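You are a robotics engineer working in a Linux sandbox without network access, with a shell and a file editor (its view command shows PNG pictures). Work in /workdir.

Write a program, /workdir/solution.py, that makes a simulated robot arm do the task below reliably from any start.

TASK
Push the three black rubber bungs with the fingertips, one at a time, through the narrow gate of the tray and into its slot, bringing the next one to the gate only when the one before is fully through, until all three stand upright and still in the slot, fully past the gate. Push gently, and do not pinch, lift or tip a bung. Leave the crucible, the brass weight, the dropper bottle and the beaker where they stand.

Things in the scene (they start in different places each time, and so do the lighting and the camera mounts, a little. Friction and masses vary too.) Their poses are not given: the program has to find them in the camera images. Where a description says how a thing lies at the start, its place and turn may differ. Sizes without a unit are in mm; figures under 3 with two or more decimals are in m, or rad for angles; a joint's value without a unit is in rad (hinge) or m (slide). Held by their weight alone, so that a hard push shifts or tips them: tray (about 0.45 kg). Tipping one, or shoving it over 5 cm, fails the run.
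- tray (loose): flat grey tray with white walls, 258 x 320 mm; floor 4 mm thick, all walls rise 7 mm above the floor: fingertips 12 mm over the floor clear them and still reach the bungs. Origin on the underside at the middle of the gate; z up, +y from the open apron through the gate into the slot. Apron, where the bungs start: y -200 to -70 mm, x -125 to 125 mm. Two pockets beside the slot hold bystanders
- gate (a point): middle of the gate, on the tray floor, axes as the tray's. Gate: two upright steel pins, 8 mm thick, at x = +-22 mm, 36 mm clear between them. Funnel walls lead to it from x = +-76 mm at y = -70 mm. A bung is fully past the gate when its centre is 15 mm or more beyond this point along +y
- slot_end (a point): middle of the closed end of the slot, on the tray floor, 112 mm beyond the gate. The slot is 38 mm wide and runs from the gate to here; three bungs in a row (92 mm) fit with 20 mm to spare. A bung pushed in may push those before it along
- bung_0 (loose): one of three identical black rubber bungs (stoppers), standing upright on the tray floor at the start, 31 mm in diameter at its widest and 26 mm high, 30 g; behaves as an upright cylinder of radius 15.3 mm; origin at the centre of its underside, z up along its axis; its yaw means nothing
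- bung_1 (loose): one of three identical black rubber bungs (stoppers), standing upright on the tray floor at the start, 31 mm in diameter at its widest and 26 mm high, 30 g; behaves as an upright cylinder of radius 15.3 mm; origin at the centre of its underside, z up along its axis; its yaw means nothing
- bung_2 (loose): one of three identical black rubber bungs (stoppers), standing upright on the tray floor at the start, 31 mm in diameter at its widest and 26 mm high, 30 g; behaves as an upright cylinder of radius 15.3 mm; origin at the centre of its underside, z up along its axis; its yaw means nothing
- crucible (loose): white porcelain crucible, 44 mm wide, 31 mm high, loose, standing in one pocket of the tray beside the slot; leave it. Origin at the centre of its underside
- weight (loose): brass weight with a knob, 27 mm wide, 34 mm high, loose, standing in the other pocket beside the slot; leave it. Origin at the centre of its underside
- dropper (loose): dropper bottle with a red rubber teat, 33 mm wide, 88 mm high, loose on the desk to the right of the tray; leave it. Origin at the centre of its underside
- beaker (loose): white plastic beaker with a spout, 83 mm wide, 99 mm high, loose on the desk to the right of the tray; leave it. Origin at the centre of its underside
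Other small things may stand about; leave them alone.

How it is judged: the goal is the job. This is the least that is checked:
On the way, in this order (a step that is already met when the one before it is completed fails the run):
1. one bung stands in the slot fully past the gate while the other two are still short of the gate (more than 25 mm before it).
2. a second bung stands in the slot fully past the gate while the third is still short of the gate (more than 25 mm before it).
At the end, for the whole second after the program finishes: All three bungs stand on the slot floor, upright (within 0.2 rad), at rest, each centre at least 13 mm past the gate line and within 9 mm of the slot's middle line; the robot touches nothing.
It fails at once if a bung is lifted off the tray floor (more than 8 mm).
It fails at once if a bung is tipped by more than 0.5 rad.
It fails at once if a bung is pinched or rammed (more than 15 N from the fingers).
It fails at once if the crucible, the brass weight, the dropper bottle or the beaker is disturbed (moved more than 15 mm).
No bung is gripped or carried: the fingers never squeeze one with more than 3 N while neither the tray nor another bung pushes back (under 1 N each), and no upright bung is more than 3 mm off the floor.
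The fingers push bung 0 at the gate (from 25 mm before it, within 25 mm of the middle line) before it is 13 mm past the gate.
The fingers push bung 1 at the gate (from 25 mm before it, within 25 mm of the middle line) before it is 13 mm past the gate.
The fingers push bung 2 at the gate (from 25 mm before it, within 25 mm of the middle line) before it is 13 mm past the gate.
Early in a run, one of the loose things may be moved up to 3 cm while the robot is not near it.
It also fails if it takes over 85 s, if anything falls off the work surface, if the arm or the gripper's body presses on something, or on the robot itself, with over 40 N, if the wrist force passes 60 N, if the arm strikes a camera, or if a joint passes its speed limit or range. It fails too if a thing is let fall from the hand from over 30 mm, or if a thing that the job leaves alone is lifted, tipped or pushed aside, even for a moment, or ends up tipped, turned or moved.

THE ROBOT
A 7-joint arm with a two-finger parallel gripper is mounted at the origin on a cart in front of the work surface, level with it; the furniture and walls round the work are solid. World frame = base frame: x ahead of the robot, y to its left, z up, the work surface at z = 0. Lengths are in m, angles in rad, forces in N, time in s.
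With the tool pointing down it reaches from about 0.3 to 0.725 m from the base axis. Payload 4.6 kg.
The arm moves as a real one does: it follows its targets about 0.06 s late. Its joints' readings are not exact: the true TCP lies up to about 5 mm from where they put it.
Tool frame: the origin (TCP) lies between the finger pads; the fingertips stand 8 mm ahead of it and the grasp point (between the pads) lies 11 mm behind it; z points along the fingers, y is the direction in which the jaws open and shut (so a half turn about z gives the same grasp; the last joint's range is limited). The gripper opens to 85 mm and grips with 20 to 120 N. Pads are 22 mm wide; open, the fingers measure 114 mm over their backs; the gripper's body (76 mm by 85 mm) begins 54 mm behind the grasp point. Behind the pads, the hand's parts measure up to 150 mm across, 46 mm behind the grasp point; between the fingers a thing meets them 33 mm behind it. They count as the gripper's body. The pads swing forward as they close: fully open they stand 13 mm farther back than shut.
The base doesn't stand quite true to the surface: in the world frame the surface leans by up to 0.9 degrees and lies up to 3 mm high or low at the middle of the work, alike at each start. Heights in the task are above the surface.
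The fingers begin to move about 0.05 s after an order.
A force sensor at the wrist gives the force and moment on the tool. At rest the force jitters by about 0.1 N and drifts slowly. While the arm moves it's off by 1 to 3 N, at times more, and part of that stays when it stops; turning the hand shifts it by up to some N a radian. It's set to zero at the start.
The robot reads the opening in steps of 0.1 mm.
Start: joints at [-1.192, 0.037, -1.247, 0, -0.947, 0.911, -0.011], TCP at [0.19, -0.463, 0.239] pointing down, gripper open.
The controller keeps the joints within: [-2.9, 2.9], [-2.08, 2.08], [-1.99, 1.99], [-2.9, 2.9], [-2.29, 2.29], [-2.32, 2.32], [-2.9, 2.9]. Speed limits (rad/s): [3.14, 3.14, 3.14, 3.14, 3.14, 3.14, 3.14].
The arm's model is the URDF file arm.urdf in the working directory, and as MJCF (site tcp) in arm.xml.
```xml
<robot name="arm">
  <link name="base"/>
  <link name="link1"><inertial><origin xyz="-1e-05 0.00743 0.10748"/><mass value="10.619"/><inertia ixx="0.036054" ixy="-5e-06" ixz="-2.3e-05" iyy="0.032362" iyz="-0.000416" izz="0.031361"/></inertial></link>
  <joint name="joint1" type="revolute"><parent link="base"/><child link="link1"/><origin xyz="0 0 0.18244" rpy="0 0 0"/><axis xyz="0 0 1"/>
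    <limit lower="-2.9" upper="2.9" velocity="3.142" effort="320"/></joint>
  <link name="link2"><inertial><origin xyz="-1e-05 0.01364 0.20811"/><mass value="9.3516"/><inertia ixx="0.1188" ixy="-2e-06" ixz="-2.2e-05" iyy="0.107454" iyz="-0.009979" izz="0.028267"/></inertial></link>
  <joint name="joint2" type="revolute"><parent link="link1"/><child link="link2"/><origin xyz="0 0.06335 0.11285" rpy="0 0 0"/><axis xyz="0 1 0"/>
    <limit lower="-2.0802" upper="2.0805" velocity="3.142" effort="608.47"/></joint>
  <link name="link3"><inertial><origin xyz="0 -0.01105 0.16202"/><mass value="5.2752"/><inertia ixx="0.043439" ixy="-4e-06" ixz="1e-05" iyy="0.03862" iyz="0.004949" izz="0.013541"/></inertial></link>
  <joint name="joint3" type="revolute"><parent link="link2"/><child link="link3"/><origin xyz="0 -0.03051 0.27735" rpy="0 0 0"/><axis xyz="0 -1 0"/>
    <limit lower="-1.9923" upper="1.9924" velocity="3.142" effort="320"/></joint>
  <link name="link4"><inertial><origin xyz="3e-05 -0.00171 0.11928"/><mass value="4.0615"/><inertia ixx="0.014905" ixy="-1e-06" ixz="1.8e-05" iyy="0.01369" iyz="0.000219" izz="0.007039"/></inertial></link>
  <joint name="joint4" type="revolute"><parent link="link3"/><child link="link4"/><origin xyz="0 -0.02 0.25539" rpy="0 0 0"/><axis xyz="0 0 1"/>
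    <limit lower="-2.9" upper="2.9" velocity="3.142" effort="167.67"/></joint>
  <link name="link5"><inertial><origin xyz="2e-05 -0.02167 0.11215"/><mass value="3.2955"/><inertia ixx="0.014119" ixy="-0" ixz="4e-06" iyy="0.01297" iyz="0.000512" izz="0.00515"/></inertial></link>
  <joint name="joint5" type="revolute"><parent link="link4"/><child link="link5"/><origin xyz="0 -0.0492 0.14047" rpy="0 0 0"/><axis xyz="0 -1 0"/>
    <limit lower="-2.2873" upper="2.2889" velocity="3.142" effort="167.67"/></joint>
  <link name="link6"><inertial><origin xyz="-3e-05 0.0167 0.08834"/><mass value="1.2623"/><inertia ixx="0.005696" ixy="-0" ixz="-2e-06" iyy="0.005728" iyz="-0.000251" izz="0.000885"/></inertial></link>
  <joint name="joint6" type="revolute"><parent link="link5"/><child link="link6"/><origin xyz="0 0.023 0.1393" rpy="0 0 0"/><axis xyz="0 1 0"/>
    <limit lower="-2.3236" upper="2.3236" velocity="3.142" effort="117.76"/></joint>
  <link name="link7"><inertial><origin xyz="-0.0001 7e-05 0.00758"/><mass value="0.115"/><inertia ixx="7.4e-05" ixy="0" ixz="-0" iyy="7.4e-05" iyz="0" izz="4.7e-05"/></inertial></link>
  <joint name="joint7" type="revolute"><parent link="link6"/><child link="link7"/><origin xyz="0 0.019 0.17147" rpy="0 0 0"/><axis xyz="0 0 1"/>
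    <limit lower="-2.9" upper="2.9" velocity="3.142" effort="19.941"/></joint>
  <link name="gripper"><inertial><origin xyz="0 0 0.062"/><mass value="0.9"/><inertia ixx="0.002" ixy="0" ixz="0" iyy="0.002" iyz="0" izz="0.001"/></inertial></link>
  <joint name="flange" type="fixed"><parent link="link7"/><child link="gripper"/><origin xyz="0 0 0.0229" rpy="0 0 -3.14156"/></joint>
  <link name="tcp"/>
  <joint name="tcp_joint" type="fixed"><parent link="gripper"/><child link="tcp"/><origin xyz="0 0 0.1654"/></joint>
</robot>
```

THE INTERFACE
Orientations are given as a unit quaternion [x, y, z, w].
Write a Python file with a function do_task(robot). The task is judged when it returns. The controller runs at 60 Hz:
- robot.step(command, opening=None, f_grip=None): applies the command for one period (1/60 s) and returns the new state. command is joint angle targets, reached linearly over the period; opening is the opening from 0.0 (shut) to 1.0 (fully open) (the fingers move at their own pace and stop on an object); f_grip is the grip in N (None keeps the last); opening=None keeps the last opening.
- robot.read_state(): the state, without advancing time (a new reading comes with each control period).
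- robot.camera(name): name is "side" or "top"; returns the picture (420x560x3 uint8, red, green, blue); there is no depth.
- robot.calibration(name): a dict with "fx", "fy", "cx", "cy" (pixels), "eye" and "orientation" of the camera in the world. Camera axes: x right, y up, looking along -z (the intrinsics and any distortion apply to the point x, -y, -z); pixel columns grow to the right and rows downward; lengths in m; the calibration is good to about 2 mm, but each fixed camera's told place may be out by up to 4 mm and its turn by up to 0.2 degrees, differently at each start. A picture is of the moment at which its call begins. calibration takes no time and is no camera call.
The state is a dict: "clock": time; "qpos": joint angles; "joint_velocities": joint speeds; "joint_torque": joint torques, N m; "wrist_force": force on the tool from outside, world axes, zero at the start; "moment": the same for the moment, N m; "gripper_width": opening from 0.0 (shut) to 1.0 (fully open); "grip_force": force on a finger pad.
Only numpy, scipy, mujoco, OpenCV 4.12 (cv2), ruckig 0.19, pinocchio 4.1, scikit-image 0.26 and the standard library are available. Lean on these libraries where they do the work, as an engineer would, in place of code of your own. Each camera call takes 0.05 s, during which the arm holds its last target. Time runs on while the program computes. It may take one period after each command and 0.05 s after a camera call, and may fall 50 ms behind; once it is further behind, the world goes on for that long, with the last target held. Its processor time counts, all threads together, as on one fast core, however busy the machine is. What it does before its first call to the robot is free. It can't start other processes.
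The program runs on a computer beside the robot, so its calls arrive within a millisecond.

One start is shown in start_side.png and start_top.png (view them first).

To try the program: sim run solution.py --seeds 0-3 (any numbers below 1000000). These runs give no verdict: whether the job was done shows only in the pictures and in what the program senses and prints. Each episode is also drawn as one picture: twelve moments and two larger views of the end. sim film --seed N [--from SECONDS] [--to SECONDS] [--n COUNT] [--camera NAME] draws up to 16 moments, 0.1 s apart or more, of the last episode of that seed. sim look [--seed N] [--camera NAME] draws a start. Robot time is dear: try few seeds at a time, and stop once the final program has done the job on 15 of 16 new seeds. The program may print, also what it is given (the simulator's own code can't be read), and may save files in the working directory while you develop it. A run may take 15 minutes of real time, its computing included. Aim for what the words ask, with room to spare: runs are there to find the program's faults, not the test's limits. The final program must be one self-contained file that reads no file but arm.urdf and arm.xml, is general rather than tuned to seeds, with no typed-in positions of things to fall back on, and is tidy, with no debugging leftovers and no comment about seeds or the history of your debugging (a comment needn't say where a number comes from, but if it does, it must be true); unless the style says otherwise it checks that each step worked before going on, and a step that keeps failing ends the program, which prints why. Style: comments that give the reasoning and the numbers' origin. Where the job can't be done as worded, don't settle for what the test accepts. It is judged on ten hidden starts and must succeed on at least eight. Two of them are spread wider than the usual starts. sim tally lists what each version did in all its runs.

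View /workdir/start_side.png

View /workdir/start_top.png

```bash
cd /workdir; ls -la; cat arm.xml; sim --help; nproc
```

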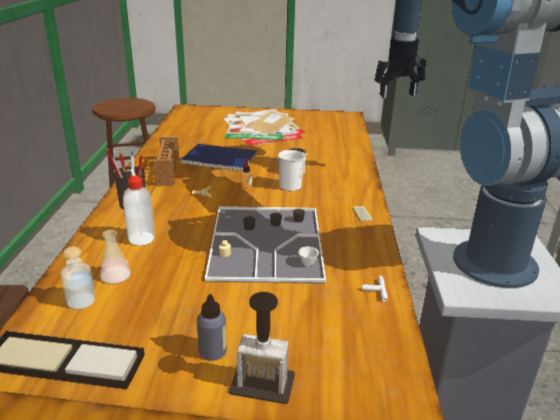

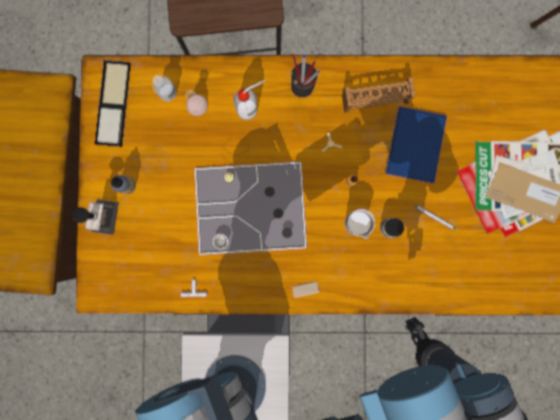

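```text
total 600
drwxr-xr-x  3 agent agent   4096 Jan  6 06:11 .
drwxr-xr-x 23 root  root    4096 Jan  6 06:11 ..
-rw-r--r--  1 agent agent   3485 Jan  1  1970 arm.urdf
-rw-r--r--  1 agent agent   2422 Jan  1  1970 arm.xml
drwxr-xr-x  2 agent agent   4096 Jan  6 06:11 pics
-rw-r--r--  1 agent agent 310211 Jan  1  1970 start_side.png
-rw-r--r--  1 agent agent 280556 Jan  1  1970 start_top.png
<mujoco model="arm">
  <compiler angle="radian" eulerseq="XYZ"/>
  <worldbody>
    <body name="link1" pos="0 0 0.18244" euler="0 0 0">
      <joint name="joint1" axis="0 0 1" range="-2.9 2.9" armature="2.44"/>
      <inertial pos="-1e-05 0.00743 0.10748" mass="10.619" fullinertia="0.036054 0.032362 0.031361 -5e-06 -2.3e-05 -0.000416"/>
      <body name="link2" pos="0 0.06335 0.11285" euler="0 0 0">
        <joint name="joint2" axis="0 1 0" range="-2.0802 2.0805" armature="5.05"/>
        <inertial pos="-1e-05 0.01364 0.20811" mass="9.3516" fullinertia="0.1188 0.107454 0.028267 -2e-06 -2.2e-05 -0.009979"/>
        <body name="link3" pos="0 -0.03051 0.27735" euler="0 0 0">
          <joint name="joint3" axis="0 -1 0" range="-1.9923 1.9924" armature="2.29"/>
          <inertial pos="0 -0.01105 0.16202" mass="5.2752" fullinertia="0.043439 0.03862 0.013541 -4e-06 1e-05 0.004949"/>
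          <body name="link4" pos="0 -0.02 0.25539" euler="0 0 0">
            <joint name="joint4" axis="0 0 1" range="-2.9 2.9" armature="4.25"/>
            <inertial pos="3e-05 -0.00171 0.11928" mass="4.0615" fullinertia="0.014905 0.01369 0.007039 -1e-06 1.8e-05 0.000219"/>
            <body name="link5" pos="0 -0.0492 0.14047" euler="0 0 0">
              <joint name="joint5" axis="0 -1 0" range="-2.2873 2.2889" armature="2.46"/>
              <inertial pos="2e-05 -0.02167 0.11215" mass="3.2955" fullinertia="0.014119 0.01297 0.00515 -0 4e-06 0.000512"/>
              <body name="link6" pos="0 0.023 0.1393" euler="0 0 0">
                <joint name="joint6" axis="0 1 0" range="-2.3236 2.3236" armature="0.734"/>
                <inertial pos="-3e-05 0.0167 0.08834" mass="1.2623" fullinertia="0.005696 0.005728 0.000885 -0 -2e-06 -0.000251"/>
                <body name="link7" pos="0 0.019 0.17147" euler="0 0 0">
                  <joint name="joint7" axis="0 0 1" range="-2.9 2.9" armature="0.155"/>
                  <inertial pos="-0.0001 7e-05 0.00758" mass="0.115" fullinertia="7.4e-05 7.4e-05 4.7e-05 0 -0 0"/>
                  <body name="gripper" pos="0 0 0.0229" euler="0 0 -3.14156">
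                    <inertial pos="0 0 0.062" mass="0.9" diaginertia="0.002 0.002 0.001"/>
                    <site name="tcp" pos="0 0 0.1654"/>
                  </body>
                </body>
              </body>
            </body>
          </body>
        </body>
      </body>
    </body>
  </worldbody>
</mujoco>usage: sim [-h] {run,look,film,tally} ...

positional arguments:
  {run,look,film,tally}

options:
  -h, --help            show this help message and exit
4
```

```bash
cd /workdir; sim run --help; sim look --help; sim film --help; mkdir -p dev; cat > dev/grab.py <<'E'
import numpy as np, pickle, time, os
def do_task(robot):
    s=robot.read_state()
    d={'state':s}
    for n in ('top','side'):
        d[n]=[robot.camera(n) for _ in range(3)]
        d['cal_'+n]=robot.calibration(n)
        print(d['cal_'+n])
    print(s)
    i=0
    while os.path.exists(f'/workdir/dev/g{i}.pkl'): i+=1
    pickle.dump(d,open(f'/workdir/dev/g{i}.pkl','wb'))
E
sim run dev/grab.py --seeds 0-0; ls dev pics
```

```text
usage: sim run [-h] [--seeds SEEDS] [--film] program

positional arguments:
  program

options:
  -h, --help     show this help message and exit
  --seeds SEEDS
  --film
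usage: sim look [-h] [--seed SEED] [--camera CAMERA]

options:
  -h, --help       show this help message and exit
  --seed SEED
  --camera CAMERA
usage: sim film [-h] [--seed SEED] [--from START] [--to STOP] [--n N]
                [--camera CAMERA]

options:
  -h, --help       show this help message and exit
  --seed SEED
  --from START
  --to STOP
  --n N
  --camera CAMERA
seed 0: ran (1.6 s)
  peaks (forces smoothed over 0.04 s; joint_speed as a share of its limit): {'wrist_N': 0.05, 'joint_speed': 0.0}
  printed:
    {'fx': 455.80812539281783, 'fy': 455.80812539281783, 'cx': 273.5210239241009, 'cy': 209.1329052009856, 'eye': array([ 0.45337963, -0.11233978,  1.35841838]), 'orientation': array([ 0.02095747, -0.01930777, -0.70538621,  0.70825016])}
    {'fx': 525.3253503858446, 'fy': 525.3253503858446, 'cx': 279.64197977801564, 'cy': 206.04250839523218, 'eye': array([0.42574107, 1.04017698, 0.65489333]), 'orientation': array([-0.02446389,  0.51826102,  0.85460851, -0.02124446])}
    {'clock': 0.0, 'qpos': array([-1.19229870e+00,  3.71792192e-02, -1.24702989e+00,  6.17685950e-05,
           -9.47190388e-01,  9.10694306e-01, -1.12973506e-02]), 'joint_velocities': array([-1.32106385e-03, -4.58940509e-04, -2.75642786e-06,  2.85717765e-04,
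            1.92676306e-04,  1.63407354e-03,  1.52914480e-04]), 'joint_torque': array([-4.17243569e-01, -5.01093186e+01,  5.26025207e+01, -3.14924975e+00,
            5.33345876e+00,  3.58035260e-03,  4.48078709e-02]), 'wrist_force': array([0., 0., 0.]), 'moment': array([-0.0041027 , -0.00265378, -0.00617111]), 'grip_force': 0.0, 'gripper_width': 1.0001170960187353}
1 run
dev:
g0.pkl
grab.py

pics:
```

```bash
cd /workdir; for s in 1 2 3 4 5 6 7; do sim look --seed $s; done; ls pics; sim tally
```

```text
picture: /workdir/pics/look_1.png
picture: /workdir/pics/look_2.png
picture: /workdir/pics/look_3.png
picture: /workdir/pics/look_4.png
picture: /workdir/pics/look_5.png
picture: /workdir/pics/look_6.png
picture: /workdir/pics/look_7.png
look_1.png
look_2.png
look_3.png
look_4.png
look_5.png
look_6.png
look_7.png
version 1, dev/grab.py: 1 runs, on seeds 0; peak wrist force 0 N, highest fall 0 mm, largest shift of a thing to be left alone 0 mm
The program as it stands hasn't run.
```

```bash
cd /workdir; python -c "
import cv2,pickle,numpy as np
print(cv2.imread('pics/look_1.png').shape)
d=pickle.load(open('dev/g0.pkl','rb'))
print(np.abs(d['top'][0].astype(int)-d['top'][1]).mean())
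a=cv2.resize(d['top'][0][140:280,180:330,::-1],None,fx=6,fy=6,interpolation=cv2.INTER_CUBIC)
b=cv2.resize(d['side'][0][170:310,190:340,::-1],None,fx=6,fy=6,interpolation=cv2.INTER_CUBIC)
cv2.imwrite('dev/z.png',np.hstack([a,b]))
ims=[cv2.imread(f'pics/look_{i}.png') for i in range(1,7)]
cv2.imwrite('dev/all.png',np.vstack([np.hstack(ims[i:i+2]) for i in (0,2,4)]))
"
```

View /workdir/dev/z.png

View /workdir/dev/all.png

```text
(420, 560, 3)
0.6459353741496598
```

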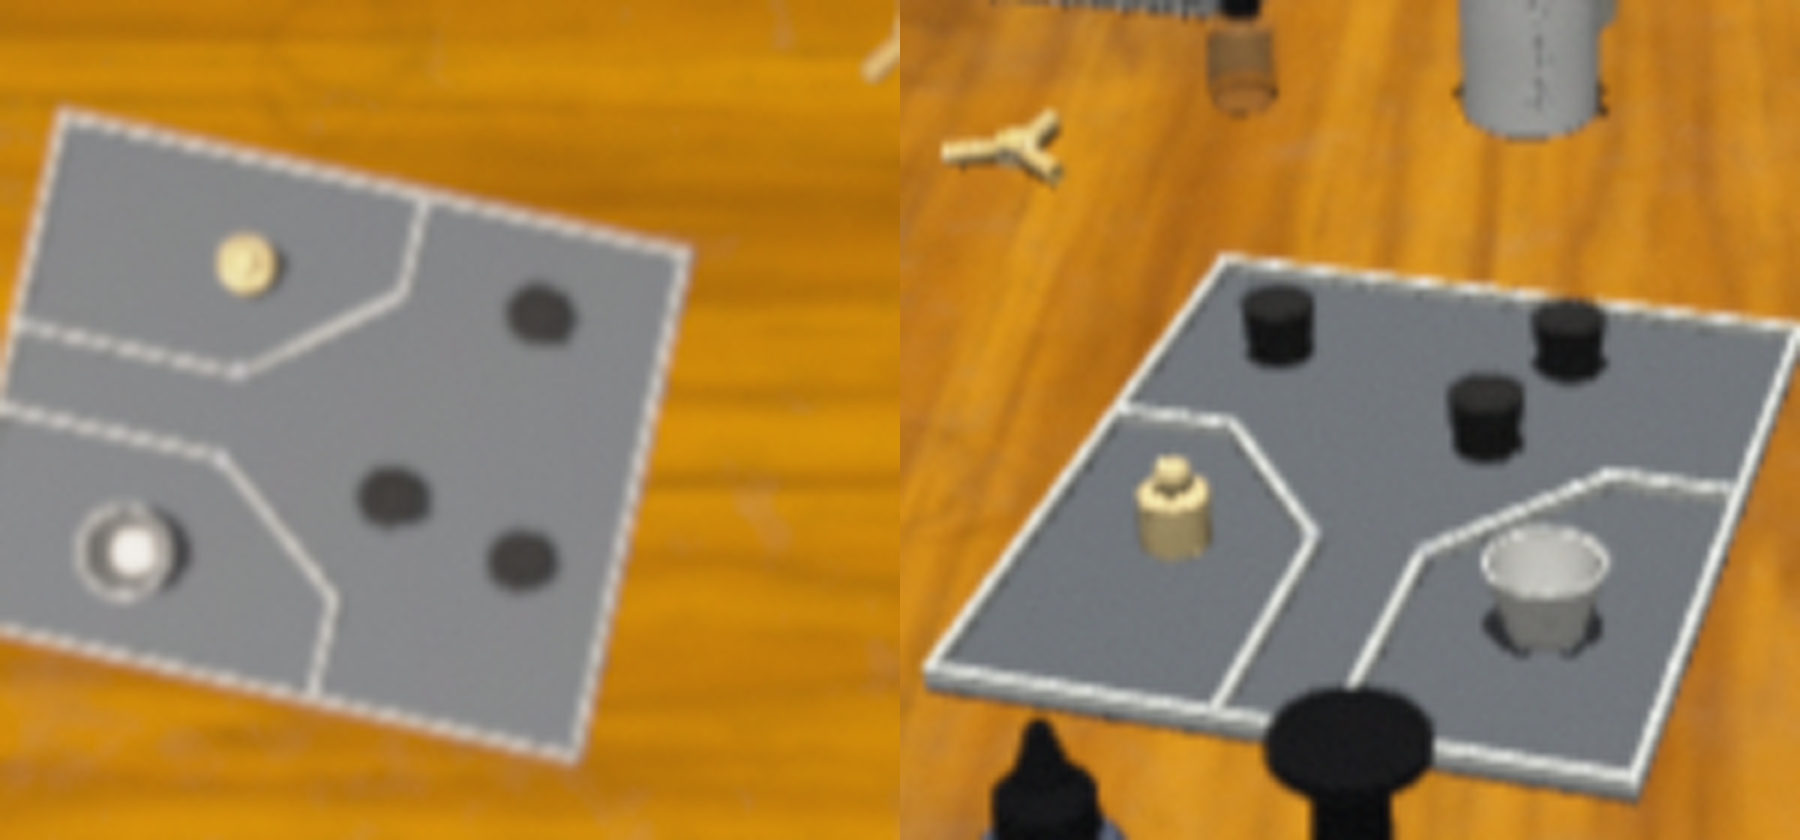

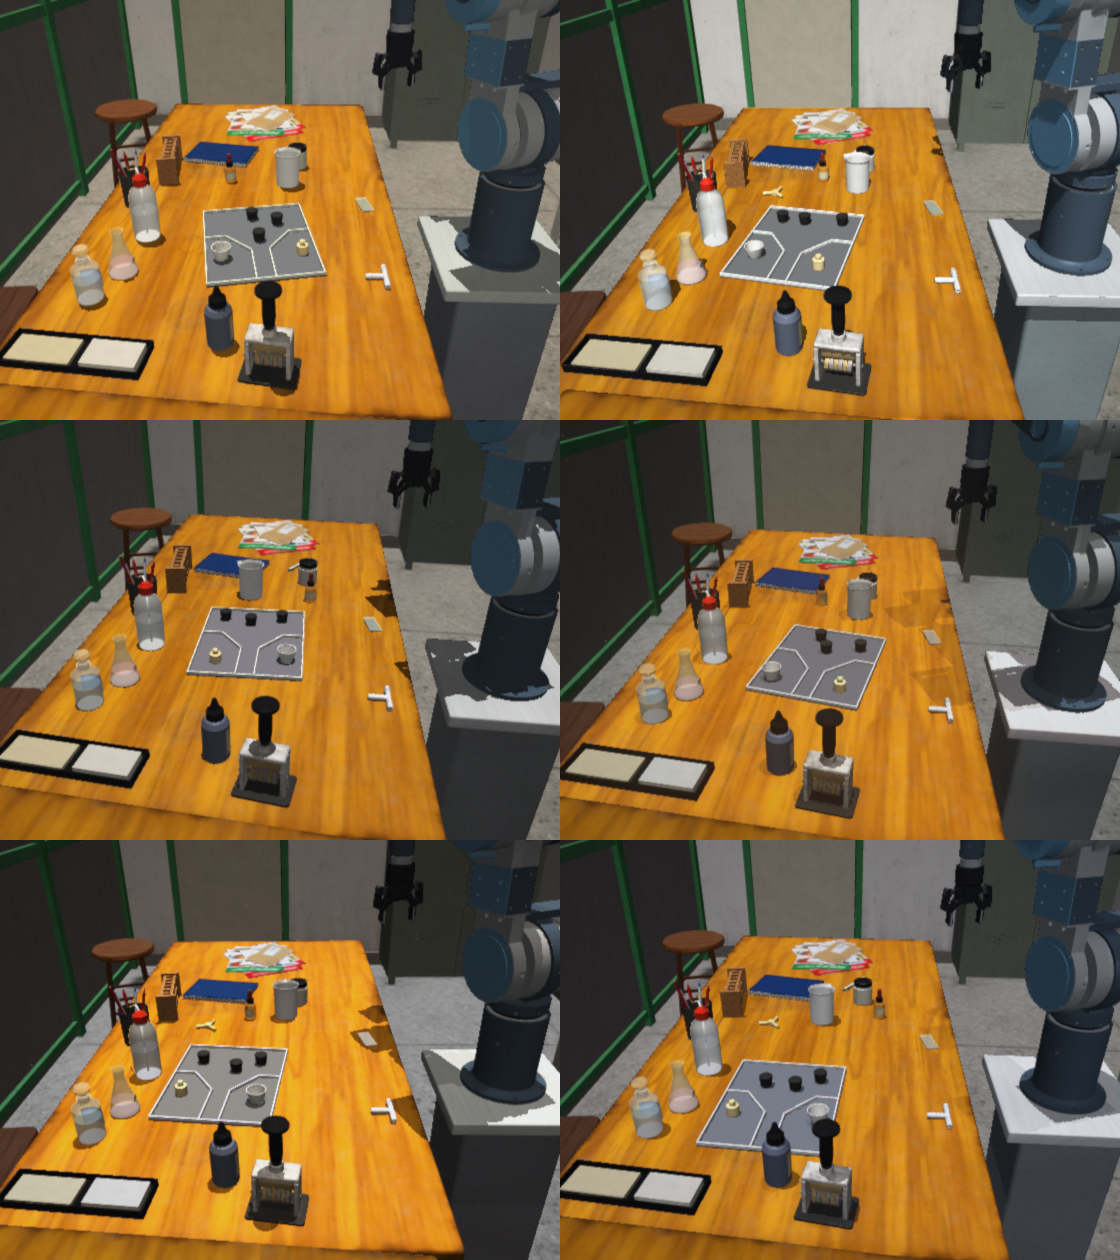

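```bash
cd /workdir; sed -i '/print/d' dev/grab.py; sim run dev/grab.py --seeds 1-6 | tail -2
cat > dev/vis.py <<'E'
import numpy as np, cv2
from scipy.spatial.transform import Rotation
from scipy.optimize import least_squares
from scipy.ndimage import map_coordinates
FLOOR=0.004; WALL_H=0.007
HALF=[((0,-202),(127,-202)),((127,-202),(127,114)),((127,114),(0,114)),((21,114),(21,0)),((22,0),(76,-70)),((76,-70),(127,-70))]
WALLS=np.array(HALF+[((-a[0],a[1]),(-b[0],b[1])) for a,b in HALF])*1e-3
class Cam:
    def __init__(s,c):
        s.eye=np.array(c['eye']); s.R=Rotation.from_quat(c['orientation']).as_matrix()*[1,-1,-1]
        s.f=np.array([c['fx'],c['fy']]); s.c=np.array([c['cx'],c['cy']])
    def project(s,p):
        v=(p-s.eye)@s.R
        return v[...,:2]/v[...,2:]*s.f+s.c
def towld(pose,p):
    R=Rotation.from_euler('ZYX',pose[3:]).as_matrix()
    return p@R.T+pose[:3]
def sample(im,uv):
    return map_coordinates(im,[uv[...,1],uv[...,0]],order=1,mode='nearest')
def ridge(im):
    w=im.min(2).astype(np.float32)
    return cv2.morphologyEx(w,cv2.MORPH_TOPHAT,np.ones((5,5),np.uint8))
def coarse(cam,im):
    cell=0.004
    xs=np.arange(0.15,0.9,cell); ys=np.arange(-0.5,0.5,cell)
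    X,Y=np.meshgrid(xs,ys)
    m=sample(np.minimum(ridge(im),30),cam.project(np.dstack([X,Y,0*X+0.011])))
    m=cv2.GaussianBlur(m,(0,0),1)
    best=(-1,)
    for yaw in np.radians(np.arange(-50,51,2.5)):
        t=np.zeros((125,125),np.uint8)
        c,s=np.cos(yaw),np.sin(yaw)
        for a,b in (WALLS@np.array([[c,s],[-s,c]])/cell+62):
            cv2.line(t,tuple(np.round(a*16).astype(int).tolist()),tuple(np.round(b*16).astype(int).tolist()),255,1,cv2.LINE_AA,4)
        r=cv2.matchTemplate(m,cv2.GaussianBlur(t.astype(np.float32),(0,0),1),cv2.TM_CCOEFF_NORMED)
        _,v,_,l=cv2.minMaxLoc(r)
        if v>best[0]: best=(v,np.array([xs[l[0]+62],ys[l[1]+62],0,yaw,0,0]))
    return best
def wallpts():
    P=[];D=[];I=[]
    for i,(a,b) in enumerate(WALLS):
        L=np.linalg.norm(b-a); d=(b-a)/L
        for t in np.arange(0.009,L-0.008,0.005): P.append([*(a+t*d),0.011]); D.append([*d,0]); I.append(i)
    return np.array(P),np.array(D),np.array(I)
P,D,I=wallpts()
def refine(cam,im,pose):
    w=im.min(2).astype(np.float32); pose0=pose.copy()
    for reach in (5,3,2.5):
        uv=cam.project(towld(pose,P)); t=cam.project(towld(pose,P+D*1e-3))-uv
        t/=np.linalg.norm(t,axis=1)[:,None]; n=t[:,::-1]*[1,-1]
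        o=np.arange(-reach-2,reach+2.01,0.25)
        pr=sum(sample(w,uv[:,None]+n[:,None]*o[:,None]+k*t[:,None]) for k in (-1,0,1))/3
        r=pr[:,8:-8]-np.maximum(pr[:,:-16],pr[:,16:]); o=o[8:-8]
        k=r.argmax(1); pk=r.max(1)
        wt=np.clip(r-0.4*pk[:,None],0,None)*(abs(o-o[k][:,None])<1.6)
        ok=pk>8
        off=(wt*o).sum(1)/(wt.sum(1)+1e-9)
        tg=uv+n*off[:,None]
        def f(p):
            e=((cam.project(towld(p,P[ok]))-tg[ok])*n[ok]).sum(1)
            return np.r_[e,p[2]/0.005*.5,p[4:]/0.01*.5]
        s=least_squares(f,pose,loss='soft_l1',f_scale=0.3,x_scale=[1,1,1,5,5,5]); pose=s.x
    return pose,s.fun[:-3],ok
if __name__=='__main__':
    import pickle,time
    np.set_printoptions(precision=2,suppress=True,linewidth=150)
    out=[]
    for i in range(7):
        d=pickle.load(open(f'/workdir/dev/g{i}.pkl','rb'))
        t0=time.process_time(); v,p0=coarse(Cam(d['cal_top']),d['top'][0]); print(i,v,time.process_time()-t0)
        row=[]
        for n in ('top','side'):
            cam=Cam(d['cal_'+n]); im=d[n][0]
            p,e,ok=refine(cam,im,p0)
            print(' ',n,p[:3]*1e3,np.degrees(p[3:]),ok.mean().round(2),e.std().round(2),np.array([np.median(e[I[ok]==k]) for k in range(12)]))
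            X,Y=np.meshgrid(np.arange(-.2,.2,.001),np.arange(.15,-.42,-.001))
            uv=cam.project(towld(p,np.dstack([X,Y,0*X+.011]))).astype(np.float32)
            r=cv2.remap(im[...,::-1].copy(),uv[...,0],uv[...,1],cv2.INTER_CUBIC)
            for q in P: r[int(round((.15-q[1])*1e3)),int(round((q[0]+.2)*1e3))]=(0,0,255)
            row.append(r)
        out.append(np.vstack(row))
    cv2.imwrite('/workdir/dev/z.png',np.hstack(out[2:]))
E
python dev/vis.py
```

View /workdir/dev/z.png

```text
  peaks (forces smoothed over 0.04 s; joint_speed as a share of its limit): {'wrist_N': 0.05, 'joint_speed': 0.0}
6 run
0 0.7530792355537415 0.17338189800000015
  top [531.77  57.36 -14.71] [-12.27   0.1    0.91] 0.99 0.17 [ 0.18 -0.11  0.12 -0.04 -0.17 -0.01 -0.11  0.15 -0.1   0.14  0.28  0.04]
  side [527.07  55.4   -7.21] [-12.17  -0.06   0.52] 0.96 0.16 [-0.16 -0.01  0.09 -0.1   0.3   0.21  0.02 -0.01 -0.13 -0.05 -0.21 -0.12]
1 0.4216877520084381 0.14950779599999997
  top [589.09 -36.75 -13.59] [2.24 0.86 0.  ] 0.65 0.39 [ 0.27 -0.07  0.12  0.09 -0.06  0.07 -0.21  0.19 -0.15  0.43  0.24 -0.41]
  side [587.73 -38.23   2.11] [ 2.02 -0.37  0.12] 0.96 0.21 [-0.15  0.    0.07 -0.06  0.19  0.3   0.06  0.01 -0.1   0.01 -0.08 -0.17]
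2 0.6392242908477783 0.13069777800000004
  top [544.8   33.84 -14.9 ] [11.43  1.18  0.75] 0.95 0.21 [ 0.11 -0.08  0.12 -0.08 -0.12  0.14  0.    0.1   0.01  0.11  0.16 -0.15]
  side [545.71  24.21  -0.99] [11.24 -0.33  0.32] 1.0 0.18 [-0.11  0.02  0.06 -0.    0.25  0.24  0.08  0.   -0.09  0.07 -0.26 -0.28]
3 0.6734687089920044 0.17931171099999998
  top [635.07  30.02  -7.46] [-10.2    2.     0.56] 0.96 0.21 [ 0.19 -0.09  0.14 -0.04 -0.19 -0.15 -0.09  0.15  0.1   0.18  0.37  0.01]
  side [636.43  30.78  -6.76] [-10.15  -0.41   0.61] 0.99 0.27 [-0.09  0.    0.08 -0.12  0.64  0.16  0.06 -0.01 -0.05 -0.05 -0.08 -0.03]
4 0.3704676628112793 0.17840706899999992
  top [569.21   6.21 -17.65] [-10.86   0.17   0.05] 0.55 0.26 [ 0.09 -0.22  0.05 -0.14 -0.17  0.05 -0.17  0.39 -0.01  0.15  0.18 -0.31]
  side [573.74  -0.88  -5.86] [-10.45  -0.2    0.49] 0.99 0.14 [-0.12  0.01  0.08 -0.1   0.27  0.23  0.11 -0.03 -0.08 -0.05 -0.17 -0.19]
5 0.39975476264953613 0.20496944300000042
  top [644.52  51.41 -16.28] [-5.46  1.35  0.29] 0.69 0.3 [ 0.5  -0.13  0.1  -0.12 -0.2   0.01  0.03  0.19  0.05  0.17  0.23 -0.11]
  side [642.62  46.35  -0.62] [-5.33 -0.29  0.4 ] 0.98 0.14 [-0.06 -0.01  0.06 -0.09  0.24  0.17  0.1  -0.03 -0.09 -0.06 -0.23 -0.26]
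6 0.1705230325460434 0.1552148579999999
  top [409.96 173.83  55.97] [-3.06  0.07 -0.55] 0.15 1.17 [ 0.04  0.42 -0.09  1.28 -2.09   nan -2.47  0.04  1.17  1.64   nan  0.38]
  side [389.75 125.92 -50.2 ] [-2.91 -0.12  0.41] 0.22 0.47 [  nan -0.01   nan   nan   nan   nan -2.18  0.15   nan   nan   nan  0.03]
numpy/_core/fromnumeric.py:3860: RuntimeWarning: Mean of empty slice.
  return _methods._mean(a, axis=axis, dtype=dtype,
numpy/_core/_methods.py:144: RuntimeWarning: invalid value encountered in scalar divide
  ret = ret.dtype.type(ret / rcount)
```

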